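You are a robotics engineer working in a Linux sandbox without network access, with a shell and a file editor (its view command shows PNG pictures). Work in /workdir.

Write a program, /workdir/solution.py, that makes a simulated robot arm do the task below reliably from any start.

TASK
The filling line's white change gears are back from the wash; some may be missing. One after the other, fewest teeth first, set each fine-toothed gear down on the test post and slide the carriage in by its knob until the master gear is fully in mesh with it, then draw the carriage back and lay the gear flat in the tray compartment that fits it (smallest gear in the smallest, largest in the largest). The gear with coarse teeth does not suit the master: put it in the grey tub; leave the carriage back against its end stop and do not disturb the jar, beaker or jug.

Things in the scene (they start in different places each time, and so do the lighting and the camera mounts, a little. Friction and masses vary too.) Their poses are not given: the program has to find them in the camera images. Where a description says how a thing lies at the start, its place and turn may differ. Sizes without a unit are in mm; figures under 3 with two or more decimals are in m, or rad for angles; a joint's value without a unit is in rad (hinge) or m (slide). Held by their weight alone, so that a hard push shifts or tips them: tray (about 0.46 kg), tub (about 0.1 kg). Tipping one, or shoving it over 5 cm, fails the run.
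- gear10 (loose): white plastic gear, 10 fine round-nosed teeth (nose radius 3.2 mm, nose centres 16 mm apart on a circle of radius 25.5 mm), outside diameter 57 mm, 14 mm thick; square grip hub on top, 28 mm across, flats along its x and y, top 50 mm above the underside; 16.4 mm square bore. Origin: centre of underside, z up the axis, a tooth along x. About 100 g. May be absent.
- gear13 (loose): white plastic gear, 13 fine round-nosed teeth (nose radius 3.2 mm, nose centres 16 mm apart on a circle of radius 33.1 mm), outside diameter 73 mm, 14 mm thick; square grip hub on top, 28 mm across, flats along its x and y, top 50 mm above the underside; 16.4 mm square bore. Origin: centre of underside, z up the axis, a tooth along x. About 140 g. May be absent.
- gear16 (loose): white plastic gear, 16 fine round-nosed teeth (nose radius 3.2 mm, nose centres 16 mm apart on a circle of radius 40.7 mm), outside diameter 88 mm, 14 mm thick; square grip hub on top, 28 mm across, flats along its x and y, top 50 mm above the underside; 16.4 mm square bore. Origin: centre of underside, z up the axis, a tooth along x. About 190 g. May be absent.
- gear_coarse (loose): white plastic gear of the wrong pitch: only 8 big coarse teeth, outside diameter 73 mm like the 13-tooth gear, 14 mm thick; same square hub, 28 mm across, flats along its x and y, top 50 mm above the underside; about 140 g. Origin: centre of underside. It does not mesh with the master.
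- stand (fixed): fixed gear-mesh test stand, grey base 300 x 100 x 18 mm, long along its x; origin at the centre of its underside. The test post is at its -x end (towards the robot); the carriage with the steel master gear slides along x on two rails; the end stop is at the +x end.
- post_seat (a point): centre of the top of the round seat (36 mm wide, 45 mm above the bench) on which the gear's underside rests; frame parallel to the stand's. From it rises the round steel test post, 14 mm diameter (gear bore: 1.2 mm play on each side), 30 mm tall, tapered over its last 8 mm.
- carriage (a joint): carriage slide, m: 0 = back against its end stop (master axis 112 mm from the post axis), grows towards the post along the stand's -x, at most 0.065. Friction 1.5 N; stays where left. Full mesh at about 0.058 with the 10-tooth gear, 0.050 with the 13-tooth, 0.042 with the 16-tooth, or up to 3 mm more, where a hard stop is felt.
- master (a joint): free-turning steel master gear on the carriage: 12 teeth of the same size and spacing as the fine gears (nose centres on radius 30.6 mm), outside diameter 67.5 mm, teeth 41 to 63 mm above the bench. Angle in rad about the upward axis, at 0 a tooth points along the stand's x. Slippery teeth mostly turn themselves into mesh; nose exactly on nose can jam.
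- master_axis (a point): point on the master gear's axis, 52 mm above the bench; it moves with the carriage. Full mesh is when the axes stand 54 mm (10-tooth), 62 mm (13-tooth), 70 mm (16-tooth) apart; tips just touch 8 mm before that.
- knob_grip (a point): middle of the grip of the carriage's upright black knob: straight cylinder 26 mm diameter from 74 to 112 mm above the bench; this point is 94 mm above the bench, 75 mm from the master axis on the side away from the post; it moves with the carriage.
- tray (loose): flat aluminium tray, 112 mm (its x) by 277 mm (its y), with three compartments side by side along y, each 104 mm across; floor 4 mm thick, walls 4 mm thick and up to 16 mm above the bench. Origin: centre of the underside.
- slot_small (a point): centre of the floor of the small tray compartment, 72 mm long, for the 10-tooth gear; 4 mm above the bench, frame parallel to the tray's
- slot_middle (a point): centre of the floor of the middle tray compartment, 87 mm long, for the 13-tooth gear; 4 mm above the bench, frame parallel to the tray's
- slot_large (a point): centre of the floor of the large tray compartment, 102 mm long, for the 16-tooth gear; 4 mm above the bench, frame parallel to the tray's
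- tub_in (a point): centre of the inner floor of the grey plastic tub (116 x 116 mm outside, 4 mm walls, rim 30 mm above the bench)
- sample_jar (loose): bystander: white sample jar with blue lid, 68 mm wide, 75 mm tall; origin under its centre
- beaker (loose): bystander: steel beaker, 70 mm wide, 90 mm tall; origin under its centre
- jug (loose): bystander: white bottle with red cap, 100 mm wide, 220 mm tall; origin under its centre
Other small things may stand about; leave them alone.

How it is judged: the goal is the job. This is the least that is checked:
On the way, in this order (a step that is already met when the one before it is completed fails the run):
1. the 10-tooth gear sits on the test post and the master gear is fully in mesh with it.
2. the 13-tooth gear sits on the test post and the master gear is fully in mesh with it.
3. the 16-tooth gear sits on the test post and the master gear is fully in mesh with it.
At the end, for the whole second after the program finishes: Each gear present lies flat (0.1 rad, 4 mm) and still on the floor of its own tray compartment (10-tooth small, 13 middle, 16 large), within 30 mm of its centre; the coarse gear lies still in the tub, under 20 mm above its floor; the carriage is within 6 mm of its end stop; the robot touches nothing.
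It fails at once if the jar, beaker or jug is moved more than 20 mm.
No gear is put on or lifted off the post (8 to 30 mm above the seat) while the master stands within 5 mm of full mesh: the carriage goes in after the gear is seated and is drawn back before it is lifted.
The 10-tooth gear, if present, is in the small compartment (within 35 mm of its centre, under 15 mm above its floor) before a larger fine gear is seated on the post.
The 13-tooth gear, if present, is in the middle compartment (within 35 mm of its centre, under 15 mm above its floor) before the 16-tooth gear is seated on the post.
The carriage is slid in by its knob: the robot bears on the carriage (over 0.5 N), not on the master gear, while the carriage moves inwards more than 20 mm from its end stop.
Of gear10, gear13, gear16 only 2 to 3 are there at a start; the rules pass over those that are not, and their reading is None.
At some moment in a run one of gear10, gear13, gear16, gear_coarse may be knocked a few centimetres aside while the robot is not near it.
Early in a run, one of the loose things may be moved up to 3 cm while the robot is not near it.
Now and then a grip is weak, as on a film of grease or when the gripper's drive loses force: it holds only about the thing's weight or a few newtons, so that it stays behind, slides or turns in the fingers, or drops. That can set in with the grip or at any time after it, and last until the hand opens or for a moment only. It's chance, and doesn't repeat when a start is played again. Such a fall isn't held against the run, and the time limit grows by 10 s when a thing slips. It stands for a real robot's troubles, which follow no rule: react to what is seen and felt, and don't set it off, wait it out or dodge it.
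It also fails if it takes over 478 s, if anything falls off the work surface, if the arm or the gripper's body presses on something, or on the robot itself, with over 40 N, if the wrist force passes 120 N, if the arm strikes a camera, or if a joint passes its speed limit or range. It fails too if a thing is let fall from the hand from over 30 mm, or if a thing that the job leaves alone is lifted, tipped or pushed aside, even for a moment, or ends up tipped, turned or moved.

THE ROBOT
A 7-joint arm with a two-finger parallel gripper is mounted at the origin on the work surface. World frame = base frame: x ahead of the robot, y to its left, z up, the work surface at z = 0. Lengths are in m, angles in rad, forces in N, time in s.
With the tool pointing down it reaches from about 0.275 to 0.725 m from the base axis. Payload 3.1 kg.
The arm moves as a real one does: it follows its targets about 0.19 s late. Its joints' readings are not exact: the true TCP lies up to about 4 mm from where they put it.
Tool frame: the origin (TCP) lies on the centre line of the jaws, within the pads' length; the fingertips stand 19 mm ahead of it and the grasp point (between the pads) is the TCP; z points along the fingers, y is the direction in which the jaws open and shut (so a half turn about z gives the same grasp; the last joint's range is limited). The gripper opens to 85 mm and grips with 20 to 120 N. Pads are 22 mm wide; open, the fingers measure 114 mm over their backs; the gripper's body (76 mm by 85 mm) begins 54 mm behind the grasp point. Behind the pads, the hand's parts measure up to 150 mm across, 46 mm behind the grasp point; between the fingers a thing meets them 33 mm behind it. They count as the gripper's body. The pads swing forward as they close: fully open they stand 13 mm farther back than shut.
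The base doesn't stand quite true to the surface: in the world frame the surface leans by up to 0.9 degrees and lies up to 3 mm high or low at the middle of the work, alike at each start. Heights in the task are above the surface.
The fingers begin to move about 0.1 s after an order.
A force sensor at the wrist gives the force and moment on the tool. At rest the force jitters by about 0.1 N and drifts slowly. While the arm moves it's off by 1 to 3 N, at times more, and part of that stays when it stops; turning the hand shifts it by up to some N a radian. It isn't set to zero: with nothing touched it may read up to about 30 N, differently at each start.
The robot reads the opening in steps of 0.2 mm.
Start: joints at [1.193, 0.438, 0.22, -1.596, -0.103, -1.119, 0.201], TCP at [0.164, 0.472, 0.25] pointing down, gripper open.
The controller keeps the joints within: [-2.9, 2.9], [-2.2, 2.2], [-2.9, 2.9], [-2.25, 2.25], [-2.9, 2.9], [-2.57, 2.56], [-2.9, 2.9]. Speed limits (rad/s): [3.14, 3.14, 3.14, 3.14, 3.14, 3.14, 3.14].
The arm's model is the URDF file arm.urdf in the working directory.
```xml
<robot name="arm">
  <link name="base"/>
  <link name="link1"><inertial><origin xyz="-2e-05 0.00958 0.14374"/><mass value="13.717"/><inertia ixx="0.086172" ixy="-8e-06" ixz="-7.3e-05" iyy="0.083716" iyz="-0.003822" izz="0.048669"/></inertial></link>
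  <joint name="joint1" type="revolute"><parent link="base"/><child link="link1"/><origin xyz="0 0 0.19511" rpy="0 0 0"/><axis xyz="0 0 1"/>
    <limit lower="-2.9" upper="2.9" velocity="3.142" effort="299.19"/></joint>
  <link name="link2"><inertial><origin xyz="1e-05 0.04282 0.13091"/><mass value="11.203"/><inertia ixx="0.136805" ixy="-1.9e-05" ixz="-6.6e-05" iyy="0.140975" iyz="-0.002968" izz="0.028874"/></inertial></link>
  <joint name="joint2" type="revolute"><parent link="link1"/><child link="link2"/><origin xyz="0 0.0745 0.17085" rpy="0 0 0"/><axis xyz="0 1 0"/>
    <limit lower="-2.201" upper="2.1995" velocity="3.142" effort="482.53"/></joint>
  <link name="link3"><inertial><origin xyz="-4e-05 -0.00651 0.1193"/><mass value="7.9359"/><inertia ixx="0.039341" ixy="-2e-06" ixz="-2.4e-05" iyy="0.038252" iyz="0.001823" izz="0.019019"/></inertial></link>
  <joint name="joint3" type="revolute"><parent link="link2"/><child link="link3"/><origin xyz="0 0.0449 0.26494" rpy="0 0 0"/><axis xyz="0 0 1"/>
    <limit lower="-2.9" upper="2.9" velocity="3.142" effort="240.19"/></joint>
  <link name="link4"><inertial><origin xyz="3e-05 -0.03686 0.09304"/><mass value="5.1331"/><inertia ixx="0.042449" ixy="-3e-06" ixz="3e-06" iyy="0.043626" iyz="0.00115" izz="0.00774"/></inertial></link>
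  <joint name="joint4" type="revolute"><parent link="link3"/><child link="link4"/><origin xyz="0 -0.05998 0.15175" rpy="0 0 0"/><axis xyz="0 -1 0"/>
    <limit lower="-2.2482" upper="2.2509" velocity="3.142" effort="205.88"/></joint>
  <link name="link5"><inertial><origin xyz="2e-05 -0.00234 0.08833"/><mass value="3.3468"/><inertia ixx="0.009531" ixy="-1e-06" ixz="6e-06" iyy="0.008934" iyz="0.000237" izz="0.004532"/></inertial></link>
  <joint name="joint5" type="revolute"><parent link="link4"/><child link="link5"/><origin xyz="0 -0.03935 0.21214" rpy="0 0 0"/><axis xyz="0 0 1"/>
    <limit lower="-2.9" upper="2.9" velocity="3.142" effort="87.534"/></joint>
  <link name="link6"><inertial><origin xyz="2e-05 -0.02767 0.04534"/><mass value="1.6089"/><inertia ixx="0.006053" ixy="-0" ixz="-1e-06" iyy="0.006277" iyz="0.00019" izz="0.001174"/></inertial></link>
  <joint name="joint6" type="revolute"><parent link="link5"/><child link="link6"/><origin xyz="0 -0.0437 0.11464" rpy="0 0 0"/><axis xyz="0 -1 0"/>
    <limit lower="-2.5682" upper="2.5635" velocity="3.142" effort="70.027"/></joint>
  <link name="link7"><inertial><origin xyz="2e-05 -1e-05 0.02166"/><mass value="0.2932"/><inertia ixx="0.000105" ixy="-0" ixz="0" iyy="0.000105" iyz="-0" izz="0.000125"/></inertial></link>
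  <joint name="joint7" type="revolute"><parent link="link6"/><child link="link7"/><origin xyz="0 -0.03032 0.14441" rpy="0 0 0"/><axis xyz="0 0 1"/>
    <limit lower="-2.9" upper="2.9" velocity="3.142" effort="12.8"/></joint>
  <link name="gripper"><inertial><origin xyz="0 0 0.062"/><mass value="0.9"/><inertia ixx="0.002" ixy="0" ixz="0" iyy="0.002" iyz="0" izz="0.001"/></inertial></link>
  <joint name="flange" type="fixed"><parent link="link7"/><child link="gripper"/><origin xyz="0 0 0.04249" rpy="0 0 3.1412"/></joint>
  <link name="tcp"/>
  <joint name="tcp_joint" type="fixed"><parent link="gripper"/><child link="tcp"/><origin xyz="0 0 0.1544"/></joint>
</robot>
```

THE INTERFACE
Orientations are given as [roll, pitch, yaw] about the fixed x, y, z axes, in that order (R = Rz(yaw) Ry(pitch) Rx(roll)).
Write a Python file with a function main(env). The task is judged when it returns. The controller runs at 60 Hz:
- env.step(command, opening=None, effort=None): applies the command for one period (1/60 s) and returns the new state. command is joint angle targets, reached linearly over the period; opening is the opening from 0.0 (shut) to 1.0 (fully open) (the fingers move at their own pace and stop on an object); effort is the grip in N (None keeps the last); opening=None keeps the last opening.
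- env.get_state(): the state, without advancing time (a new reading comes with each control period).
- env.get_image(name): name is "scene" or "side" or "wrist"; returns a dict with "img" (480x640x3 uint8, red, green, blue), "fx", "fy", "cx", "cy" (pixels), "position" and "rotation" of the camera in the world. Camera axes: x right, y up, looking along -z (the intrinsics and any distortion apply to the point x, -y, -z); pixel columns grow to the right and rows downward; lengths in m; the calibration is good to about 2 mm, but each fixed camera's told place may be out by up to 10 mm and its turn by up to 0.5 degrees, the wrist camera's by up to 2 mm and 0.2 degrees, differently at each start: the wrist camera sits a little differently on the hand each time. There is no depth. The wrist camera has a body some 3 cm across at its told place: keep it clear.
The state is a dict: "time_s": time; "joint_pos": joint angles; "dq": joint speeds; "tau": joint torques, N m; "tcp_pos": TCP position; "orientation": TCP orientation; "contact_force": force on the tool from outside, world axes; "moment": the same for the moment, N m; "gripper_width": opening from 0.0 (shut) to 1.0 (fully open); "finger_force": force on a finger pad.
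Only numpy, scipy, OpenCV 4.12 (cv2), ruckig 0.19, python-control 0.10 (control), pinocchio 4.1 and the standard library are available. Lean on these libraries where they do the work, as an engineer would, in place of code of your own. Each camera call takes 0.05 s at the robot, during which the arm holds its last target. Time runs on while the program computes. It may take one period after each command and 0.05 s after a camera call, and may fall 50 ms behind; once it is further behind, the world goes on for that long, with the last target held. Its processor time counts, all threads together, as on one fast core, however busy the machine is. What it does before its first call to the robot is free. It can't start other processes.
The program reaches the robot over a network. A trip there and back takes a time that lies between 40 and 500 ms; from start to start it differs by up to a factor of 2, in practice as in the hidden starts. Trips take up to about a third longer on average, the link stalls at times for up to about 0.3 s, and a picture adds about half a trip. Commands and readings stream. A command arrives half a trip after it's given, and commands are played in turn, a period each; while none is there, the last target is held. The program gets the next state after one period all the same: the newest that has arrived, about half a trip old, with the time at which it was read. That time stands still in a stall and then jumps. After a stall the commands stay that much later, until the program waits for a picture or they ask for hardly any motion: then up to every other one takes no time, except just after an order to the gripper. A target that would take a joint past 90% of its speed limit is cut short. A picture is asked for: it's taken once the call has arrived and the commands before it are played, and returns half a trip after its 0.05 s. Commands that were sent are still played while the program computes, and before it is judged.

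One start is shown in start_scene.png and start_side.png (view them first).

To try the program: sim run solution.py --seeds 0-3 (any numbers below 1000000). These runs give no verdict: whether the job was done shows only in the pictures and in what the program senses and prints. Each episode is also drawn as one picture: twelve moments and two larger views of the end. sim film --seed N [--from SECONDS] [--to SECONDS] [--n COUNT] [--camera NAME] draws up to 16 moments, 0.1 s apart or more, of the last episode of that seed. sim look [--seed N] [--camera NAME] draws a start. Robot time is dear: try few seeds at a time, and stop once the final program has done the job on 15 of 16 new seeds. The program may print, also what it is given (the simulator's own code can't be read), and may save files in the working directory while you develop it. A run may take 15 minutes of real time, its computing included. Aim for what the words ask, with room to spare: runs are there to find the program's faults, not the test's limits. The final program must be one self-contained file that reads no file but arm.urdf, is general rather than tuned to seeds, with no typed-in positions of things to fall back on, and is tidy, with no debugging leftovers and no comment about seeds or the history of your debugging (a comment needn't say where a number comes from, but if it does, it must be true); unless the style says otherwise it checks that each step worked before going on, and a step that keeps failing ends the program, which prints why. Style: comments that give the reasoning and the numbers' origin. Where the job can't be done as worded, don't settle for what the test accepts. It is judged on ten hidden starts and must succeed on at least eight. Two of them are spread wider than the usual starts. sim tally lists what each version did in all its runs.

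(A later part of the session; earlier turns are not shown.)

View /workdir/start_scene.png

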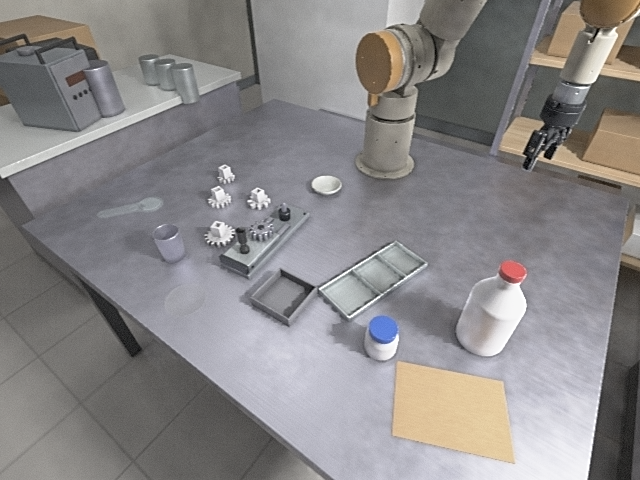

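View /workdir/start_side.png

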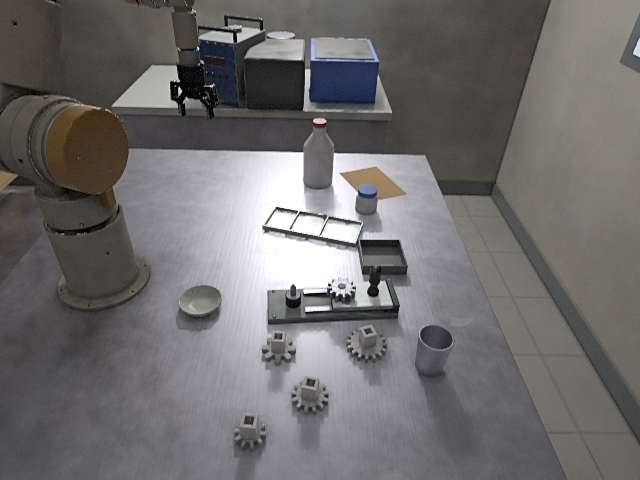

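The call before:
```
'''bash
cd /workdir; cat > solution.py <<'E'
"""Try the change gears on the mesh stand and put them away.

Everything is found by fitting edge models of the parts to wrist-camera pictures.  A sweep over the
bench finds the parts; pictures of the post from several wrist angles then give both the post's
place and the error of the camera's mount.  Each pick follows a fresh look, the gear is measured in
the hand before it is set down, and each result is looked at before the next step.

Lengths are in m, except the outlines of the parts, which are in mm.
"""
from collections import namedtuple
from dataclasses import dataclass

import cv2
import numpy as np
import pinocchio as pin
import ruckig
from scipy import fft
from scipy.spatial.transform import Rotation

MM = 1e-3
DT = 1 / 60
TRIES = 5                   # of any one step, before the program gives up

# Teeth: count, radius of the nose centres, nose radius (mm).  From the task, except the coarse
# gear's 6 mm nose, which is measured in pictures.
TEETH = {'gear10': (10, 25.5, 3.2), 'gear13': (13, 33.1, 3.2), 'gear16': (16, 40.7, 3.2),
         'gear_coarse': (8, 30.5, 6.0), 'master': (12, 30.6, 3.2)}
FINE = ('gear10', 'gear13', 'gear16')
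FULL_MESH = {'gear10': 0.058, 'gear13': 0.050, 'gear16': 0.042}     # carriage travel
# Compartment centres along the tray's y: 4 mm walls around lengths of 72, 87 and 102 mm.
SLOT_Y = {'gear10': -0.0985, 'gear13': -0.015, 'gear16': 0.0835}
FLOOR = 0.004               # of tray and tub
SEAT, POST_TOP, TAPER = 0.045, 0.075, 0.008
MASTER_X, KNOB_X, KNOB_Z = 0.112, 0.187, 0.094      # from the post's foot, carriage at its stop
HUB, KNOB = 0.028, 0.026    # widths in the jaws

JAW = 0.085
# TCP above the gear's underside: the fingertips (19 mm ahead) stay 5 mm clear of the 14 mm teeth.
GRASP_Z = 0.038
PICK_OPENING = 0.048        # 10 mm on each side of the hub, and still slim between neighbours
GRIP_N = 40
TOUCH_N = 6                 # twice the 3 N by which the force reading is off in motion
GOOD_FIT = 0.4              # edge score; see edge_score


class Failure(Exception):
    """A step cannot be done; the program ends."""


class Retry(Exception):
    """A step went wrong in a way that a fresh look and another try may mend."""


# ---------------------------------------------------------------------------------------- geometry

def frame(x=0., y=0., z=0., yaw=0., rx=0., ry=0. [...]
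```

        to_camera = np.linalg.lstsq(np.c_[cells, np.ones(4)], p, rcond=None)[0].T
        H = np.vstack([np.c_[np.diag(self.focal), self.centre], [0, 0, 1]]) @ to_camera
        return (cv2.warpPerspective(self.grey, H, size[::-1], flags=cv2.WARP_INVERSE_MAP | cv2.INTER_LINEAR),
                cv2.warpPerspective(self.clear, H, size[::-1], flags=cv2.WARP_INVERSE_MAP | cv2.INTER_NEAREST))


Match = namedtuple('Match', 'index pixel normal strength offset')


def match_edges(view, camera, shape, pose, reach):
    """For each visible model point, the likeliest picture edge within reach pixels across it."""
    points = apply(pose, shape.points)
    pixel = view.project(points, camera)
    index = np.flatnonzero(shape.visible(relative(pose, camera)[:3, 3]) & view.shows(pixel))
    pixel = pixel[index]
    if not len(index):
        return Match(index, pixel, pixel, np.zeros(0), np.zeros(0))
    along = shape.normals[index][:, [1, 0, 2]] * [-1, 1, 0] @ pose[:3, :3].T
    along = view.project(points[index] + 0.1 * MM * along, camera) - pixel
    along /= np.linalg.norm(along, axis=1, keepdims=True) + 1e-12
    normal = along[:, ::-1] * [-1, 1]
    steps = np.arange(-np.ceil(reach) - 1.5, np.ceil(reach) + 1.6, .5)
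    line = pixel[:, None] + steps[:, None] * normal[:, None]
    level = sum(view.sample(line + k * along[:, None]) for k in (-1, 0, 1)) / 3
    # Steps count for more in the dark.  Glare can reverse the usual shade, so that counts too, but less.
    step = (level[:, :-2] - level[:, 2:]) / np.sqrt((level[:, 1:-1] + 20) / 140)
    step = np.abs(step) * np.where(step * shape.shade[index, None] < 0, .3, 1)
    before, here, after, steps = step[:, :-2], step[:, 1:-1], step[:, 2:], steps[2:-2]
    strength = np.where((here >= before) & (here > after), here ** 2 / (here ** 2 + 4 ** 2), 0)
    best = np.arange(len(index)), np.argmax(strength * np.sqrt(here) * np.exp(-(steps / reach) ** 2), 1)
    bend = np.minimum(before - 2 * here + after, -1e-6)
    offset = steps[best[1]] + np.clip(.25 * ((before - after) / bend)[best], -.25, .25)
    return Match(index, pixel + offset[:, None] * normal, normal, strength[best], offset)


def edge_score(scene):
    """Share of the visible model points that lie on a clear edge, from 0 to 1."""
    matches = [match_edges(*entry, 2) for entry in scene]
    hits = np.concatenate([m.strength * np.exp(-.5 * (m.offset / .8) ** 2) for m in matches])
    return hits.sum() / max(len(hits), 40)      # a few points in view prove nothing


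def fit(scene, prior, spread, reaches=(6, 4, 3, 2, 1.5)):
    """Robust Gauss-Newton fit of x, where scene(x) lists (view, camera, shape, pose).

    x is expected within spread of prior (a spread of 0 fixes it).  The edges are matched afresh
    for each reach.  Returns x and its edge score.
    """
    prior, spread = np.array(prior, float), np.array(spread, float)
    x, free = prior.copy(), np.flatnonzero(spread)
    for reach in reaches:
        entries = scene(x)
        matches = [match_edges(*entry, reach) for entry in entries]

        def misses(y):
            return np.concatenate([
                ((view.project(apply(pose, shape.points[m.index]), camera) - m.pixel) * m.normal).sum(1)
                for (view, camera, shape, pose), m in zip(scene(y), matches)])

        trust = np.concatenate([m.strength * e[2].weight[m.index] for e, m in zip(entries, matches)])
        miss = misses(x)
        J = np.stack([(misses(x + 1e-3 * nudge) - miss) / 1e-3 for nudge in np.diag(spread)[free]], 1)
        strayed, change = (x - prior)[free] / spread[free], np.zeros(len(free))
        for _ in range(6):
            weighted = J.T * trust / (1 + ((miss + J @ change) / (.35 * reach)) ** 2) ** 2
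            change = -np.linalg.solve(weighted @ J + np.eye(len(free)), weighted @ miss + strayed)
        x[free] += change * spread[free]
    return x, edge_score(scene(x))


def fit_part(name, views, prior, spread, reaches=(6, 4, 3, 2, 1.5)):
    """Fit the six numbers of frame() for one part."""
    def scene(x):
        pose = frame(*x)
        return [(view, view.camera, SHAPES[name], pose) for view in views]
    return fit(scene, prior, spread, reaches)


def best_fit(fits):
    return max(fits, key=lambda result: result[1])


def showing(views, point):
    return [view for view in views if view.shows(view.project(np.array(point[:3])))]


def peaks(score, count, gap):
    """Row and column of the highest values that are more than gap cells apart."""
    score = score.copy()
    for _ in range(count):
        i, j = np.unravel_index(np.argmax(score), score.shape)
        yield i, j
        score[max(i - gap, 0):i + gap + 1, max(j - gap, 0):j + gap + 1] = -np.inf


def find_teeth(name, view, z, centre, half, count, cell=1.25 * MM):
    """Candidates (strength, x, y, yaw) for a ring of teeth whose tops are at height z.

    n teeth show as the n-th harmonic of the brightness around their circle; its phase is the yaw.
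    """
    n, circle, nose = TEETH[name]
    h = int((circle + nose + 3) * MM / cell)
    y, x = np.mgrid[-h:h + 1, -h:h + 1] * cell / MM
    band = np.exp(-.5 * ((np.hypot(x, y) - circle + 1) / 2) ** 2)
    band /= band.sum()
    wave = band * np.exp(1j * n * np.arctan2(y, x))
    side = 2 * (int(half / cell) + h) + 1
    corner = np.array(centre[:2]) - side // 2 * cell
    grey, clear = view.plan(z, corner, (side, side), cell)
    detail = (grey - cv2.GaussianBlur(grey, (0, 0), 4 * MM / cell)) * clear
    harmonic = cv2.filter2D(detail, -1, wave.real) + 1j * cv2.filter2D(detail, -1, wave.imag)
    strength = np.abs(harmonic) * np.sqrt(2 / (np.abs(cv2.filter2D(detail ** 2, -1, band)) + 4 ** 2))
    strength, harmonic, corner = strength[h:-h, h:-h], harmonic[h:-h, h:-h], corner + h * cell
    return [(strength[i, j], *(corner + cell * np.array([j, i])), np.angle(harmonic[i, j]) / n)
            for i, j in peaks(strength, count, int(0.02 / cell))]


def fit_gear(name, views, prior, spread):
    """Fit a gear whose yaw is known up to a whole number of teeth; the hub settles that number."""
    n = TEETH[name][0]
    x, _ = fit_part(name, views, prior, spread, (5, 3))
    turns = [x + [0, 0, 0, 2 * np.pi * k / n, 0, 0] for k in range(n // np.gcd(n, 4))]
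    x = max(turns, key=lambda t: edge_score([(v, v.camera, SHAPES[name], frame(*t)) for v in views]))
    x[2] = np.clip(x[2], prior[2] - spread[2], prior[2] + spread[2])
    return fit_part(name, views, x, spread, (4, 3, 2, 1.5))


def find_outline(name, views, yaws, count, cell=3 * MM):
    """Candidates (x, y, yaw) for a part on the bench, by correlating the directions of edges.

    Directions are kept as doubled angles, so that it does not matter which side is the lighter.
    """
    corner, size = np.array([0.05, -0.75]), (500, 320)      # covers the arm's reach to its front
    shape = SHAPES[name]
    layers = []
    for z in np.unique(shape.points[shape.facing <= 0, 2]):
        field, cover = np.zeros(size, np.complex64), np.zeros(size, np.float32)
        for view in views:
            grey, clear = view.plan(z, corner, (2 * size[0], 2 * size[1]), cell / 2)
            gx, gy = cv2.Sobel(grey, -1, 1, 0) / 8, cv2.Sobel(grey, -1, 0, 1) / 8
            scale = clear / (gx * gx + gy * gy + 3 ** 2)
            real, imag, seen = (cv2.pyrDown(np.float32(a))
                                for a in ((gx * gx - gy * gy) * scale, 2 * gx * gy * scale, clear))
            field += real + 1j * imag
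            cover += seen
        field /= np.maximum(cover, 1)
        # Taking off the local mean removes the grain of the brushed bench.
        field -= cv2.GaussianBlur(field.real, (0, 0), 5) + 1j * cv2.GaussianBlur(field.imag, (0, 0), 5)
        layers.append(((shape.points[:, 2] == z) & (shape.facing <= 0), fft.fft2(field)))
    points, normals = (a[:, 0] + 1j * a[:, 1] for a in (shape.points / cell, shape.normals))
    best, best_yaw = np.full(size, -np.inf), np.zeros(size)
    for yaw in yaws:
        turn, product = np.exp(1j * yaw), 0
        for rows, spectrum in layers:
            template, p = np.zeros(size, np.complex64), np.round(points[rows] * turn)
            np.add.at(template, (p.imag.astype(int), p.real.astype(int)), (normals[rows] * turn) ** 2)
            product = product + spectrum * fft.fft2(template).conj()
        score = fft.ifft2(product).real
        best_yaw[score > best] = yaw
        best = np.maximum(best, score)
    return [(*(corner + cell * np.array([j, i])), best_yaw[i, j]) for i, j in peaks(best, count, 4)]


def find_lid(views, channel, z, radius):
    """Places of a strongly red (channel 0) or blue (2) lid of about this height and radius."""
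    places = []
    for view in views:
        rgb = cv2.GaussianBlur(view.rgb, (0, 0), 1).astype(float)
        own, green, other = rgb[..., channel], rgb[..., 1], rgb[..., 2 - channel]
        # Orange and brown have much more green than blue, which red has not.
        mask = (own > 1.3 * np.maximum(green, other) + 10) & (green - other < (.12 if channel == 0 else .4) * own)
        _, _, stats, centres = cv2.connectedComponentsWithStats(mask.astype(np.uint8))
        for area, pixel in zip(stats[1:, cv2.CC_STAT_AREA], centres[1:]):
            p = view.at_height(pixel, z)
            size = np.sqrt(area / np.pi) * np.linalg.norm(p - view.camera[:3, 3]) / view.focal[0]
            if .6 < size / radius < 1.5 and p[0] > 0 and np.hypot(*p[:2]) < 1.1:
                places.append(p[:2])
    return places


# --------------------------------------------------------------------------------------------- arm

class Arm:
    """Straight moves of the hand, whose pose is the six numbers of frame() with z pointing up."""

    FLIP = np.diag([1., -1, -1])        # from the hand's frame to the tool's
    JOINT_SPEED = 2.0                   # rad/s; the limit is 3.14

    def __init__(self, env):
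        self.env = env
        self.model = pin.buildModelFromUrdf('arm.urdf')
        self.data = self.model.createData()
        self.tcp = self.model.getFrameId('tcp')
        self.state = env.get_state()
        self.q = np.array(self.state['joint_pos'])
        self.pose = unframe(self.forward(self.q))
        self.opening, self.effort = JAW, GRIP_N

    @property
    def width(self):
        return self.state['gripper_width'] * JAW

    def forward(self, q):
        pin.framesForwardKinematics(self.model, self.data, q)
        T = self.data.oMf[self.tcp].homogeneous
        T[:3, :3] = T[:3, :3] @ self.FLIP
        return T

    def inverse(self, q, pose):
        """Damped Newton steps from q.  The spare freedom eases joint 3 to 0: elbow straight up."""
        goal = frame(*pose)
        for _ in range(3):
            T = self.forward(q)
            error = np.r_[goal[:3, 3] - T[:3, 3], pin.log3(goal[:3, :3] @ T[:3, :3].T),
                          np.clip(-q[2], -.001, .001)]
            J = pin.computeFrameJacobian(self.model, self.data, q, self.tcp, pin.LOCAL_WORLD_ALIGNED)
            J = np.vstack([J, np.eye(7)[2]])
            q = q + np.linalg.solve(J.T @ J + 1e-6 * np.eye(7), J.T @ error)
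        return q

    @staticmethod
    def within_reach(pose):
        """The pose, shifted towards or from the base if the arm cannot reach it.

        From the URDF: the shoulder is 0.366 high, the wrist lies 0.341 behind the TCP, and the arm
        between them is 0.744 long, of which the last few mm are left unused.
        """
        wrist = apply(frame(*pose), np.array([0, 0, 0.341]))
        radius = np.hypot(*wrist[:2])
        allowed = np.clip(radius, 0.33, np.sqrt(0.741 ** 2 - (wrist[2] - 0.366) ** 2))
        return pose + np.r_[wrist[:2] * (allowed / radius - 1), 0, 0, 0, 0]

    @staticmethod
    def turns(pose, count):
        """The pose at each of count evenly spaced yaws that joint 7 (range 2.9) allows."""
        bearing, step = np.arctan2(pose[1], pose[0]), 2 * np.pi / count
        yaws = bearing + wrap(pose[3] - bearing, step) + step * np.arange(-count, count + 1)
        return [np.r_[pose[:3], yaw, pose[4:]] for yaw in yaws if abs(yaw - bearing) < 2.5]

    def step(self):
        self.state = self.env.step(self.q, opening=self.opening / JAW, effort=self.effort)

    def hold(self, seconds, until=lambda: False):
        """Stand still; True as soon as until() is."""
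        for _ in range(round(seconds / DT)):
            self.step()
            if until():
                return True
        return False

    def arrived(self):
        return np.linalg.norm(self.state['tcp_pos'] - self.pose[:3]) < 0.3 * MM

    def force(self):
        """Mean force reading at rest."""
        self.hold(1.5, self.arrived)
        readings = []
        for _ in range(8):
            self.step()
            readings.append(self.state['contact_force'])
        return np.mean(readings, 0)

    def path(self, goal, speed):
        """(pose, joints) for each period of a straight move, slowed if a joint would be too fast."""
        request = ruckig.InputParameter(6)
        request.current_position, request.target_position = list(self.pose), list(goal)
        request.max_velocity = [speed] * 3 + [1.5, .6, .6]
        request.max_acceleration = [.6] * 3 + [3.5, 2, 2]
        request.max_jerk = [2.5] * 3 + [15, 10, 10]
        request.synchronization = ruckig.Synchronization.Phase
        trajectory = ruckig.Trajectory(6)
        ruckig.Ruckig(6).calculate(request, trajectory)
        duration = trajectory.duration
        for _ in range(3):
            times = np.linspace(0, trajectory.duration, int(duration / DT) + 2)[1:]
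            poses, joints = [np.array(trajectory.at_time(t)[0]) for t in times], [self.q]
            for pose in poses:
                joints.append(self.inverse(joints[-1], pose))
            excess = np.abs(np.diff(joints, axis=0)).max() / DT / self.JOINT_SPEED
            if excess <= 1:
                break
            duration *= 1.1 * min(excess, 3)
        if excess > 1 or np.any(np.abs(joints) > self.model.upperPositionLimit - 0.02):
            raise Retry(f'the arm cannot move to {np.round(goal[:3], 3)}')
        return zip(poses, joints[1:])

    def move(self, goal, speed=0.3, stop=None):
        """Move straight to goal.  If stop() comes true, go back to where it did and return True.

        The readings lag the commands by up to a second, so stop() is watched until they have
        caught up, and the moves that use it are slow.
        """
        start = self.pose
        for self.pose, self.q in self.path(self.within_reach(goal), speed):
            self.step()
            if stop and stop():
                break
        else:
            if not stop:
                return False
            self.hold(1.5, lambda: self.arrived() or stop())
            if not stop():
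                return False
        travel = self.pose - start
        done = (self.state['tcp_pos'] - start[:3]) @ travel[:3] / max(travel[:3] @ travel[:3], 1e-12)
        self.move(start + np.clip(done, 0, 1) * travel, 0.05)
        return True

    def feel(self, goal, speed, zero, limit=TOUCH_N):
        """Move to goal unless a force of limit N (over the reading zero) resists; True if one does."""
        way = (goal - self.pose)[:3]
        way = way / max(np.linalg.norm(way), 1e-9)
        return self.move(goal, speed, lambda: (zero - self.state['contact_force']) @ way > limit)

    def raised(self, height):
        return self.pose + [0, 0, height, 0, 0, 0]

    def grip(self, width):
        """Shut the jaws; True if they stop on something of this width."""
        self.opening = 0
        self.hold(2.5, lambda: self.state['finger_force'] > GRIP_N / 2 or self.width < 2 * MM)
        self.hold(0.15)
        return abs(self.width - width) < 3 * MM

    def open(self, width):
        self.opening = width
        if not self.hold(3, lambda: abs(self.width - width) < 4 * MM):
            raise Retry('the jaws do not open')

    def shoot(self, pause):
        """Wrist picture, after a pause for the arm's 0.19 s of lag and its swaying to die down."""
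        self.hold(pause)
        shot = self.env.get_image('wrist')
        self.state = self.env.get_state()
        return View(shot, self.forward(np.array(self.state['joint_pos'])), self.width)


def hand_parts(opening, load):
    """The hand as upright cylinders (x, y, radius, height of the underside) about the TCP.

    Sizes from the task, the camera's place as told; load is the radius of a gear in the hand.
    """
    parts = [(0, 0, .05, .05), (.08, .018, .025, .10), (.045, .01, .03, .10), (0, 0, .06, .15)]
    for side in (-1, 1):
        parts += [(0, side * (opening / 2 + .004), .013, -.019), (0, side * (opening / 2 + .012), .02, .012),
                  (0, side * (.045 + opening / 8), .022, .04)]
    return np.array(parts + [(0, 0, load, -GRASP_Z)] * (load > 0))


def clearance(pose, parts, obstacles):
    """Least gap between the hand and cylinders (x, y, radius, top), beside or above them."""
    low = apply(frame(*pose), parts[:, [0, 1, 3]])
    beside = np.linalg.norm(low[:, None, :2] - obstacles[:, :2], axis=2) - parts[:, 2:3] - obstacles[:, 2]
    return np.maximum(beside, low[:, 2:3] - obstacles[:, 3]).min()


# --------------------------------------------------------------------------------------------- job

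@dataclass
class Gear:
    name: str
    pose: np.ndarray            # where it was last seen or let go
    home: np.ndarray            # where it last lay on the bench: a free spot to put it down

    @property
    def radius(self):
        return sum(TEETH[self.name][1:]) * MM


class Job:
    def __init__(self, env):
        self.env, self.arm = env, Arm(env)
        self.mount = np.zeros(6)        # true wrist camera relative to the told one, as a twist()
        self.plane = np.zeros(3)        # bench height at the base, and its slopes along x and y
        self.parts = {}                 # poses of stand, tray and tub
        self.gears = {}
        self.bystanders = []            # cylinders (x, y, radius, top)
        self.travel = 0.                # of the carriage
        self.master_yaw = 0.            # in the stand's frame
        self.held = None                # the gear in the hand
        self.in_hand = None             # and its pose in the hand's frame

    def say(self, text):
        print(f"{self.arm.state['time_s']:6.1f} s  {text}")

    def on_bench(self, x, y, yaw=0., height=0.):
        """The six numbers of frame() for something level with the bench."""
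        z0, dx, dy = self.plane
        return np.array([x, y, z0 + dx * x + dy * y + height, yaw, dy, -dx])

    def height(self, pose):
        return pose[2, 3] - self.on_bench(*pose[:2, 3])[2]

    # ---- moving about

    def obstacles(self, ignore=None):
        rows = list(self.bystanders)
        if 'stand' in self.parts:
            for x, radius, top in ((0, .018, SEAT), (0, .007, POST_TOP), (MASTER_X - self.travel, .034, .067),
                                   (KNOB_X - self.travel, .013, .112), (.23, .045, .046), (.15, .05, .038)):
                p = apply(self.parts['stand'], np.array([x, 0, top]))
                rows.append((p[0], p[1], radius, p[2]))
        for gear in self.gears.values():
            if gear is not self.held and gear is not ignore:
                x, y, z = gear.pose[:3, 3]
                rows += [(x, y, gear.radius, z + .014), (x, y, .02, z + .05)]
        return np.array(rows + [(0, 0, .12, .6)])       # the robot's own base

    def hand(self):
        if self.held:
            return hand_parts(HUB, self.held.radius)
        return hand_parts(self.arm.opening, 0)

    def best_turn(self, pose, count, ignore=None):
        """Of count turns of the hand at pose, the roomiest; among roomy ones the handiest."""
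        parts, obstacles = self.hand(), self.obstacles(ignore)
        if count > 1:       # what lies straight under the hand is the same for every turn
            obstacles = obstacles[np.linalg.norm(obstacles[:, :2] - pose[:2], axis=1) > .01]
        if self.held:
            parts = parts[:-1]

        def merit(p):
            strain = abs(p[3] - self.arm.pose[3]) + abs(p[3] - np.arctan2(p[1], p[0]))
            return min(clearance(p, parts, obstacles), .03) - 0.002 * strain
        return max(self.arm.turns(pose, count), key=merit)

    def go(self, goal):
        """Up, across and down to goal.  No higher than needed, since a gear might drop."""
        start, goal = self.arm.pose, self.arm.within_reach(goal)
        parts, obstacles = self.hand(), self.obstacles()
        # The lowest level clears 50 mm: the tub, and small things that are not looked for.
        lowest = max(start[2], goal[2], .05 + (GRASP_Z if self.held else .019))
        for level in np.arange(lowest, max(lowest, .3) + .005, .01):
            up, down = np.r_[start[:2], level, start[3:]], np.r_[goal[:2], level, goal[3:]]
            gaps = [clearance(p, parts, obstacles) for p in np.linspace(up, down, 40)]
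            if min(gaps) >= min(.012, gaps[0], gaps[-1]) and min(gaps) > 0:
                break
        if level > start[2] + MM:
            self.arm.move(up)
        self.arm.move(down)
        if level > goal[2] + MM:
            self.arm.move(goal)

    def look(self, pause=0.45):
        view = self.arm.shoot(pause)
        view.camera = view.told @ twist(self.mount)
        return view

    def look_from(self, pose, pause=0.45):
        self.go(pose)
        return self.look(pause)

    # ---- finding things

    def sweep(self):
        """Overlapping pictures of the bench in front, from above the 220 mm jug.

        The camera is turned sideways, so that its wider angle spans the arm's reach.
        """
        self.arm.open(JAW)
        self.arm.move(np.r_[self.arm.pose[:2], .33, self.arm.pose[3:]])
        bearings = np.linspace(.9, -.9, 6) * np.sign(self.arm.pose[1] or 1)
        views = []
        for b in bearings:
            self.arm.move(np.array([.54 * np.cos(b), .54 * np.sin(b), .33, b + np.pi / 2, 0, 0]), 0.4)
            views.append(self.look(0.35))
        return views

    def find_part(self, name, views, yaws, shifts=(0,)):
        fits = []
        for x, y, yaw in find_outline(name, views, yaws, 4):
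            for shift in shifts:
                prior = self.on_bench(x + shift * np.cos(yaw), y + shift * np.sin(yaw), yaw)
                near = [v for v in views if np.linalg.norm(v.hand[:2, 3] - prior[:2]) < .33] or views
                fits.append(fit_part(name, near, prior, [.005, .005, .002, .05, 0, 0]))
        x, score = best_fit(fits)
        self.say(f'{name} at {np.round(x[:2], 3)}, fit {score:.2f}')
        return frame(*x)

    def find_gears(self, views):
        """{name: pose} of the gears lying on the bench.  A place goes to the gear that fits best."""
        fits = []
        for name in FINE + ('gear_coarse',):
            found = sorted((c for v in views for c in find_teeth(name, v, .014, v.hand[:3, 3], .36, 2)), reverse=True)
            tried = []
            for _, x, y, yaw in found:
                seen = showing(views, (x, y, .014))
                if seen and len(tried) < 4 and all(np.hypot(x - a, y - b) > .006 for a, b in tried):
                    tried.append((x, y))
                    fits.append((name, *fit_gear(name, seen, self.on_bench(x, y, yaw), [.003, .003, .001, .05, 0, 0])))
        poses = {}
        for name, x, score in sorted(fits, key=lambda f: -f[2]):
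            taken = any(np.linalg.norm(x[:2] - T[:2, 3]) < .04 for T in poses.values())
            if score > GOOD_FIT and name not in poses and not taken:
                poses[name] = frame(*x)
                self.say(f'{name} at {np.round(x[:2], 3)}, fit {score:.2f}')
        return poses

    def find_bystanders(self, views):
        """Jug and jar by their lids, the beaker by its rim.  Radii have 20 mm added, because the
        fixed cameras are coarse and a thing may be moved after it is seen."""
        fixed = [View(self.env.get_image(name)) for name in ('scene', 'side')]
        self.bystanders = [(*p, .05 + .02, .22) for p in find_lid(fixed, 0, .21, .022)]
        self.bystanders += [(*p, .034 + .02, .075) for p in find_lid(fixed, 2, .07, .03)]
        fits = [fit_part('beaker', showing(views, (x, y, .09)) or views, self.on_bench(x, y), [.005, .005, .002, 0, 0, 0])
                for x, y, _ in find_outline('beaker', views, [0], 6)]
        top = best_fit(fits)[1]
        self.bystanders += [(*x[:2], .035 + .02, .09) for x, score in fits if score > .85 * top]
        self.say(f'bystanders (x, y, radius, top): {np.round(self.bystanders, 2).tolist()}')

    def calibrate(self, far):
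        """Fit the camera's mount, the bench and the post.

        With the TCP over the post, only joint 7 turns between three pictures.  They show where the
        post is relative to the true tool axis, with the same joint errors as when a gear goes on.
        """
        x, y, z, yaw = unframe(self.parts['stand'])[:4]
        near = [self.look_from(np.array([x, y, z + .135, yaw + turn, 0, 0]), 0.7) for turn in (np.pi / 2, 0, -np.pi / 2)]
        rough = best_fit(fit_part('stand', near, self.on_bench(x + d * np.cos(yaw), y + d * np.sin(yaw), yaw),
                                  [.005, .005, .003, .03, 0, 0]) for d in (0, -.008, .008, -.016, .016))[0]
        self.parts['stand'] = frame(*rough)
        names = list(self.parts)
        pairs = [(v, i) for i, name in enumerate(names) for v in showing(far, self.parts[name][:3, 3])]
        pairs += [(v, names.index('stand')) for v in near]

        def bench(p):
            self.plane = p[6:9]
            poses = [frame(*self.on_bench(*row)) for row in p[9:].reshape(-1, 3)]
            return [(v, v.told @ twist(p[:6]), SHAPES[names[i]], poses[i]) for v, i in pairs]

        prior = np.r_[np.zeros(9), np.concatenate([unframe(self.parts[name])[[0, 1, 3]] for name in names])]
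        spread = [.0015] * 3 + [.005] * 3 + [.005, .008, .008] + [.005, .005, .05] * len(names)
        p, _ = fit(bench, prior, spread, (6, 5, 4, 3, 3, 2, 1.5))
        self.plane = p[6:9]
        self.parts = {name: frame(*self.on_bench(*row)) for name, row in zip(names, p[9:].reshape(-1, 3))}

        # The far pictures carry other joint errors, so the near ones alone have the last word.
        def post(p):
            return [(v, v.told @ twist(p[:6]), SHAPES['stand'], frame(*p[6:])) for v in near]

        spread = [.001, .001, .0005] + [.001] * 3 + [.002, .002, .001, .02, .002, .002]
        p, score = fit(post, np.r_[p[:6], unframe(self.parts['stand'])], spread, (3, 2, 1.5, 1.5))
        if score < GOOD_FIT:
            raise Retry(f'the stand is not recognised (fit {score:.2f})')
        self.mount, self.parts['stand'] = p[:6], frame(*p[6:])
        for view in far:
            view.camera = view.told @ twist(self.mount)
        self.say(f'post at {np.round(p[6:9], 4)}, fit {score:.2f}')

    def survey(self):
        views = self.sweep()
        # The post end points towards the robot.  The rails repeat along the stand, hence the shifts.
        self.parts = {'stand': self.find_part('stand', views, np.arange(-1.1, 1.1, .03), (0, -.01, .01)),
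                      'tray': self.find_part('tray', views, np.arange(0, 2 * np.pi, .035)),
                      'tub': self.find_part('tub', views, np.arange(0, np.pi / 2, .05))}
        self.find_bystanders(views)
        self.calibrate(views)
        self.gears = {name: Gear(name, pose, pose) for name, pose in self.find_gears(views).items()}
        if 'gear_coarse' not in self.gears or len(self.gears) < 3:
            raise Retry(f'too few gears seen: {list(self.gears)}')
        self.see_stand()

    def see_carriage(self, view):
        """Measure the carriage's travel, against the stand as seen in the same picture."""
        stand = self.parts['stand']

        def scene(p):
            base = stand @ frame(*p[:2])
            return [(view, view.camera, SHAPES['stand'], base),
                    (view, view.camera, SHAPES['carriage'], base @ frame(MASTER_X - p[2]))]

        start = max(np.arange(0, .066, .001), key=lambda s: edge_score(scene([0, 0, s])[1:]))
        p, _ = fit(scene, [0, 0, start], [.0005, .0005, .003], (3, 2, 1.5))
        score = edge_score(scene(p)[1:])
        if score < .75 * GOOD_FIT:      # plain steel on steel has weaker edges than the rest
            raise Retry(f'the carriage is not recognised (fit {score:.2f})')
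        self.travel = p[2]

    def see_stand(self):
        """Look straight down on the master, post and knob in view; measure carriage and master."""
        stand = self.parts['stand']
        pose = self.best_turn(unframe(stand @ frame(.085, 0, .16, np.pi / 2)), 2)
        view = self.look_from(unframe(frame(*pose) @ frame(-.05)) * [1, 1, 1, 0, 1, 1] + [0, 0, 0, pose[3], 0, 0])
        self.see_carriage(view)
        top = apply(stand, np.array([MASTER_X - self.travel, 0, .063]))
        self.master_yaw = find_teeth('master', view, top[2], top, MM, 1, .6 * MM)[0][3] - unframe(stand)[3]
        return view

    def see_gear(self, gear, views, heights, half, loose=False):
        """Look for the gear within half of its last place, at these heights; True if it is there.

        loose: it has dropped, so its height and lean are open as well.
        """
        spread = [.003, .003, .01, .05, .15, .15] if loose else [.003, .003, .0005, .05, .002, .002]
        found = []
        for height in heights:
            z = self.on_bench(*gear.pose[:2, 3], height=height)[2]
            found += [(*c, height) for v in views for c in find_teeth(gear.name, v, z + .014, gear.pose[:3, 3], half, 2)]
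        x, score = best_fit(fit_gear(gear.name, showing(views, (x, y, height + .014)) or views,
                                     self.on_bench(x, y, yaw, height), spread)
                            for _, x, y, yaw, height in sorted(found, reverse=True)[:8 if loose else 2])
        if score < GOOD_FIT:
            return False
        gear.pose = frame(*x)
        if self.height(gear.pose) < 2 * MM:
            gear.home = gear.pose
        return True

    def search(self, gear):
        """Find a gear that is not where it should be: first nearby, then on the whole bench."""
        self.say(f'searching for {gear.name}')
        self.arm.open(JAW)
        for attempt in range(2):
            x, y = gear.pose[:2, 3]
            views = [self.look_from(np.array([x, y, .2 + .04 * attempt, np.arctan2(y, x) + turn, 0, 0]))
                     for turn in (-1.6, 0, 1.6)]
            if self.see_gear(gear, views, np.arange(0, .07, .015), .15, loose=True):
                self.say(f'{gear.name} at {np.round(gear.pose[:3, 3], 3)}, leaning {tilt(gear.pose):.2f}')
                return
            if attempt == 0:
                gear.pose = self.find_gears(self.sweep()).get(gear.name, gear.pose)
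        raise Failure(f'{gear.name} is nowhere to be seen with its hub up')

    def see_container(self, name, view):
        """Measure tray or tub anew, allowing for its having been moved by 3 cm."""
        prior, spread = unframe(self.parts[name]), [.005, .005, .001, .05, 0, 0]
        shifts = np.arange(-.036, .037, .006)
        x, score = fit_part(name, [view], prior, spread)
        if score < 1.25 * GOOD_FIT:
            x, score = best_fit([(x, score)] + [fit_part(name, [view], prior + [dx, dy, 0, 0, 0, 0], spread, (8, 5, 3, 2))
                                                for dx in shifts[::2] for dy in shifts[::2]])
        if score > .75 * GOOD_FIT:
            self.parts[name] = frame(*x)
        return score > .75 * GOOD_FIT

    # ---- handling gears

    def on_post(self, gear):
        """True if the gear was last seen around the post, seated or not."""
        x, y, z = relative(self.parts['stand'], gear.pose)[:3, 3]
        return np.hypot(x, y) < .006 and z > SEAT - .006

    def seated(self, gear):
        pose = relative(self.parts['stand'], gear.pose)
        return self.on_post(gear) and abs(pose[2, 3] - SEAT) < .004 and tilt(pose) < .08

    def grasp_pose(self, gear):
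        pose = gear.pose
        if self.seated(gear):       # on the post's axis, so that the bore does not bind
            pose = self.parts['stand'] @ frame(0, 0, SEAT, unframe(relative(self.parts['stand'], pose))[3])
        return self.best_turn(unframe(pose @ frame(z=GRASP_Z)), 4, ignore=gear)

    def pick(self, gear):
        arm = self.arm
        for _ in range(TRIES):
            # Look from straight above the grasp; look again if the gear turns out to have moved.
            arm.opening = PICK_OPENING
            planned = self.grasp_pose(gear)
            view = self.look_from(np.r_[planned[:2], planned[2] + .08, planned[3], 0, 0])
            leaning = tilt(gear.pose) > .05
            if leaning:
                x, score = fit_part(gear.name, [view], unframe(gear.pose), [.003, .003, .001, .05, .02, .02])
                gear.pose, found = frame(*x), score > GOOD_FIT
            else:
                found = self.see_gear(gear, [view], [self.height(gear.pose)], .06)
            if not found:
                self.search(gear)
                continue
            grasp = self.grasp_pose(gear)
            if np.linalg.norm(grasp[:2] - planned[:2]) < .01:
                break
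        else:
            raise Retry(f'{gear.name} gives no steady sighting')
        zero = arm.force()
        arm.move(grasp + np.r_[.04 * frame(*grasp)[:3, 2], 0, 0, 0])
        if arm.feel(grasp, .04, zero, 2 * TOUCH_N):
            arm.move(arm.raised(.06))
            raise Retry(f'the fingers met something above {gear.name}')
        if not arm.grip(HUB):
            width = arm.width
            arm.open(PICK_OPENING)
            arm.move(arm.raised(.06))
            raise Retry(f'the jaws shut to {width / MM:.0f} mm, not on the hub')
        self.held, self.in_hand = gear, relative(frame(*arm.pose), gear.pose)
        self.in_hand[1, 3] = 0      # the jaws centre it
        if self.on_post(gear):
            if arm.feel(arm.raised(POST_TOP - SEAT + .012), .025, zero, 4 * TOUCH_N):
                self.let_go()
                raise Retry(f'{gear.name} binds on the post')
        else:
            arm.move(np.r_[arm.raised(.025)[:4], 0, 0], .1)
        self.see_held(self.look())

    def see_held(self, view):
        """Measure the gear in the hand.  If it is gone or hangs askew, deal with that and Retry."""
        gear, shape = self.held, SHAPES[self.held.name]

        def scene(x):
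            return [(view, view.camera, shape, view.hand @ frame(*x))]

        # The jaws square the hub, so it can only slide along the pads and swing about the jaw axis.
        prior = unframe(self.in_hand)
        quarters = [np.r_[prior[:3], k * np.pi / 2, prior[4:]] for k in range(4)]
        x, score = best_fit(fit(scene, q, [.002, .001, .001, .01, .003, .01]) for q in quarters)
        if score < 1.25 * GOOD_FIT and self.arm.width > HUB / 2:
            pivot, starts = np.array([0, 0, GRASP_Z]), []
            for swing in np.arange(-.6, .61, .15):
                for slide in np.arange(0, .03, .005):
                    origin = -frame(ry=swing)[:3, :3] @ (pivot + [0, 0, slide])
                    starts.append(np.r_[origin, x[3], 0, swing])
            x, score = best_fit([(x, score)] + [fit(scene, s, [.005, .001, .005, .01, .003, .1], (8, 6, 4, 2, 1.5))
                                                for s in starts])
        squeezed = self.arm.width > HUB - 4 * MM
        gear.pose = frame(*self.on_bench(*view.hand[:2, 3])) if not self.on_post(gear) else gear.pose
        if not squeezed or (score < GOOD_FIT and self.arm.state['finger_force'] < 1):
            self.held = None
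            self.arm.open(PICK_OPENING)
            raise Retry(f'{gear.name} slipped out of the hand')
        if score > GOOD_FIT:
            self.in_hand = frame(*x)
        if score < GOOD_FIT or tilt(self.in_hand) > .1 or x[2] < -GRASP_Z - .012:
            self.put_back()
            raise Retry(f'{gear.name} slipped in the hand')

    def hand_for(self, pose):
        """Hand pose that brings the held gear to pose."""
        goal = unframe(pose @ np.linalg.inv(self.in_hand))
        goal[3] = self.arm.pose[3] + wrap(goal[3] - self.arm.pose[3])
        return goal

    def let_go(self):
        gear, self.held = self.held, None
        gear.pose = frame(*self.arm.pose) @ self.in_hand
        self.arm.open(PICK_OPENING)
        self.arm.move(self.arm.raised(.06))

    def set_down(self, pose, margin=.004):
        """Lower the held gear to pose, the last margin by touch, and let go of it."""
        arm, goal = self.arm, self.hand_for(pose)
        zero = arm.force()
        if not arm.feel(goal + [0, 0, margin, 0, 0, 0], .04, zero, 2 * TOUCH_N):
            arm.feel(goal - [0, 0, MM, 0, 0, 0], .005, zero)
        self.let_go()

    def put_back(self):
        """Set a badly held gear down where it last lay on the bench, to take it afresh."""
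        arm, gear = self.arm, self.held
        spot = self.on_bench(*gear.home[:2, 3], arm.pose[3], GRASP_Z)
        goal = self.best_turn(spot, 16)
        self.go(goal + [0, 0, .05, 0, 0, 0])
        arm.feel(goal, .012, arm.force())
        self.let_go()
        gear.pose = gear.home

    def seat(self, gear, offset):
        """Put the held gear on the post with a gap towards the master's nearest tooth.

        offset (in teeth) is added to that, for a new try after a jam.
        """
        arm, stand, n = self.arm, self.parts['stand'], TEETH[gear.name][0]
        # Both have the same pitch, so turning the master by one of its teeth turns the gear back by one.
        yaw = (.5 + offset - 12 * self.master_yaw / (2 * np.pi)) * 2 * np.pi / n
        above = self.best_turn(self.hand_for(stand @ frame(0, 0, POST_TOP + .014, yaw)), n)
        yaw += above[3] - self.hand_for(stand @ frame(0, 0, 0, yaw))[3]
        self.go(above)
        self.see_held(self.look())

        def level(z):
            return self.hand_for(stand @ frame(0, 0, z, yaw))

        arm.move(level(POST_TOP + .002), .05)
        zero, shift = arm.force(), np.zeros(6)
        # Down the taper slowly, then down the shank.  A side force means the bore is off centre: give way.
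        for z, speed in ((POST_TOP - TAPER - .002, .008), (SEAT + .003, .015)):
            for _ in range(TRIES):
                if not arm.feel(level(z) + shift, speed, zero):
                    break
                side = (arm.force() - zero)[:2]
                shift[:2] += .7 * MM * side / max(np.linalg.norm(side), 2)
                arm.move(level(arm.pose[2] - level(0)[2] + MM) + shift, .02)
            else:
                if arm.pose[2] > level(POST_TOP - TAPER)[2]:
                    arm.move(above, .05)
                    self.put_back()
                    raise Retry(f'{gear.name} does not go on the post')
                break
        arm.feel(level(SEAT - MM) + shift, .004, zero)
        self.let_go()

    # ---- the carriage

    def knob_pose(self, travel, height=0.):
        """Jaws along the rails: they push and pull the knob by their faces, not by friction."""
        pose = unframe(self.parts['stand'] @ frame(KNOB_X - travel, 0, KNOB_Z + .004 + height, np.pi / 2))
        pose[3] = self.arm.pose[3] + wrap(pose[3] - self.arm.pose[3], np.pi)
        return pose

    def knob_travel(self):
        return KNOB_X - relative(self.parts['stand'], frame(*self.arm.pose))[0, 3]

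    def take_knob(self):
        arm = self.arm
        arm.opening = PICK_OPENING
        travel = max(self.travel, MM)       # closing the jaws must not force it against the stop
        self.go(self.best_turn(self.knob_pose(travel, .05), 2))
        if arm.feel(self.knob_pose(travel), .05, arm.force(), 2 * TOUCH_N) or not arm.grip(KNOB):
            self.leave_knob()
            raise Retry('the knob is not in the jaws')

    def leave_knob(self):
        self.arm.open(PICK_OPENING)
        self.arm.move(self.arm.raised(.05))

    def draw_back(self):
        """With the knob in the hand, draw the carriage to its end stop and let go."""
        arm = self.arm
        arm.move(self.knob_pose(.003), .05)
        arm.feel(self.knob_pose(-.001), .004, arm.force())
        self.travel = self.knob_travel()
        self.leave_knob()

    def ensure_back(self):
        """Draw the carriage back, if the last look showed it more than 3 mm from its stop."""
        for _ in range(TRIES):
            if self.travel < .003:
                return
            self.take_knob()
            self.draw_back()
            self.see_stand()
        raise Failure('the carriage does not stay back')

    def slide_in(self, gear):
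        """Push the carriage to the hard stop of full mesh and draw it back; True if it got there."""
        arm, full = self.arm, FULL_MESH[gear.name]
        self.take_knob()
        # The tips touch 8 mm before full mesh, and the hard stop lies up to 3 mm beyond it.
        arm.move(self.knob_pose(full - .010), .05)
        felt = arm.feel(self.knob_pose(full + .005), .003, arm.force())
        pushed = self.knob_travel()
        try:
            self.see_carriage(self.look())
        except Retry:
            self.travel = pushed
        self.say(f'{gear.name}: carriage at {pushed / MM:.1f} mm by the hand, {self.travel / MM:.1f} mm by eye, '
                 f"full mesh from {full / MM:.0f} mm, {'stop felt' if felt else 'no stop felt'}")
        meshed = min(pushed, self.travel) > full - MM
        self.draw_back()
        return meshed

    # ---- the steps of the job

    def attempt(self, what, step, *args):
        for k in range(TRIES):
            try:
                return step(*args, k)
            except Retry as trouble:
                self.say(f'{what}: {trouble}')
                if self.held:
                    self.put_back()
        raise Failure(f'{what} failed {TRIES} times')

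    def check_seated(self, gear, view):
        """Fit the gear with its height free, to tell a seated gear from one stuck on the post."""
        if not self.see_gear(gear, [view], [SEAT], .01):
            return False
        x, _ = fit_part(gear.name, [view], unframe(gear.pose), [.001, .001, .005, .05, .03, .03])
        if not self.seated(Gear(gear.name, frame(*x), gear.home)):
            gear.pose = frame(*x)
        return self.seated(gear)

    def test(self, gear, tries):
        if tries:
            self.see_stand()
        if self.travel > .02:       # the 16-tooth gear's tips would touch at 34 mm
            self.ensure_back()
        self.pick(gear)
        self.seat(gear, tries / 4 if self.jammed else 0)
        self.jammed = False
        if not self.check_seated(gear, self.see_stand()):
            raise Retry('it is not on the seat')
        if not self.slide_in(gear):
            self.jammed = True
            raise Retry('the teeth did not go fully into mesh')

    jammed = False

    def destination(self, gear):
        if gear.name in FINE:
            return 'tray', self.parts['tray'] @ frame(0, SLOT_Y[gear.name], FLOOR)
        return 'tub', self.parts['tub'] @ frame(0, 0, FLOOR)

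    def stowed(self, gear, view):
        """True if the picture shows the gear flat on the floor of its place."""
        name, _ = self.destination(gear)
        self.see_container(name, view)
        if not self.see_gear(gear, [view], [FLOOR], .03):
            return False
        x, _ = fit_part(gear.name, [view], unframe(gear.pose), [.003, .003, .002, .05, .1, .1])
        off = relative(self.destination(gear)[1], frame(*x))
        # Leaning on a wall 12 mm high would tilt even the largest gear by 0.14.
        return np.hypot(*off[:2, 3]) < .025 and tilt(off) < .08

    def stow(self, gear, tries):
        arm = self.arm
        if self.on_post(gear):
            self.check_seated(gear, self.see_stand())
            self.ensure_back()
        self.pick(gear)
        name, pose = self.destination(gear)
        for _ in range(TRIES):
            hand = self.best_turn(unframe(pose @ frame(z=GRASP_Z)), 16)
            view = self.look_from(hand + [0, 0, .075, 0, 0, 0])
            self.see_held(view)
            if not self.see_container(name, view):
                views = self.sweep_holding()
            moved = np.linalg.norm(self.destination(gear)[1][:2, 3] - pose[:2, 3])
            pose = self.destination(gear)[1]
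            if moved < .005:
                break
        yaw = unframe(relative(pose, frame(*arm.pose) @ self.in_hand))[3]
        arm.move(self.hand_for(pose @ frame(z=.04, yaw=yaw)))
        self.set_down(pose @ frame(yaw=yaw))
        if not self.stowed(gear, self.look_from(arm.raised(.03))):
            raise Retry(f'it does not lie flat in the {name}')
        self.say(f'{gear.name} is in the {name}')

    def run(self):
        self.attempt('survey', lambda tries: self.survey())
        for name in FINE:
            if name in self.gears:
                self.attempt(f'testing {name}', self.test, self.gears[name])
                self.attempt(f'stowing {name}', self.stow, self.gears[name])
        self.attempt('stowing gear_coarse', self.stow, self.gears['gear_coarse'])
        self.say('done')


def main(env):
    cv2.setNumThreads(1)        # all threads' time is charged to the run
    job = Job(env)
    try:
        job.run()
    except (Failure, Retry) as reason:
        job.say(f'stopped: {reason}')
E
cat > dev/t4.py <<'E'
import sys; sys.path.insert(0,'..')
import os; os.chdir('..')
import solution as S, numpy as np, pickle, time, cv2
cv2.setNumThreads(1)
class Env:
    def __init__(s,L): s.L=L
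    def get_state(s): return s.L[0]['st']
    def get_image(s,n): return s.L[n=='side']
for k in sys.argv[1:]:
    print('==',k); L=pickle.load(open(f'dev/data/{k}.pkl','rb')); j=S.Job(Env(L))
    V=[S.View(d,j.arm.forward(d['q']),d['st']['gripper_width']*.085) for d in L[2:]]
    j.sweep=lambda:V[:5]; it=iter(V[6:9]); j.look_from=lambda *a:next(it); j.see_stand=lambda:0
    t=time.process_time(); j.say=lambda x:print(round(time.process_time()-t,1),x)
    S.GOOD_FIT=.2
    j.survey(); print(np.round(j.mount*1e3,1),np.round(j.plane*1e3,1))
E
cd dev; OMP_NUM_THREADS=1 python t4.py b0 b1 b2 b3 b4 a6
```

```text
Traceback (most recent call last):
  File "/workdir/dev/t4.py", line 3, in <module>
    import solution as S, numpy as np, pickle, time, cv2
ModuleNotFoundError: No module named 'solution'
```

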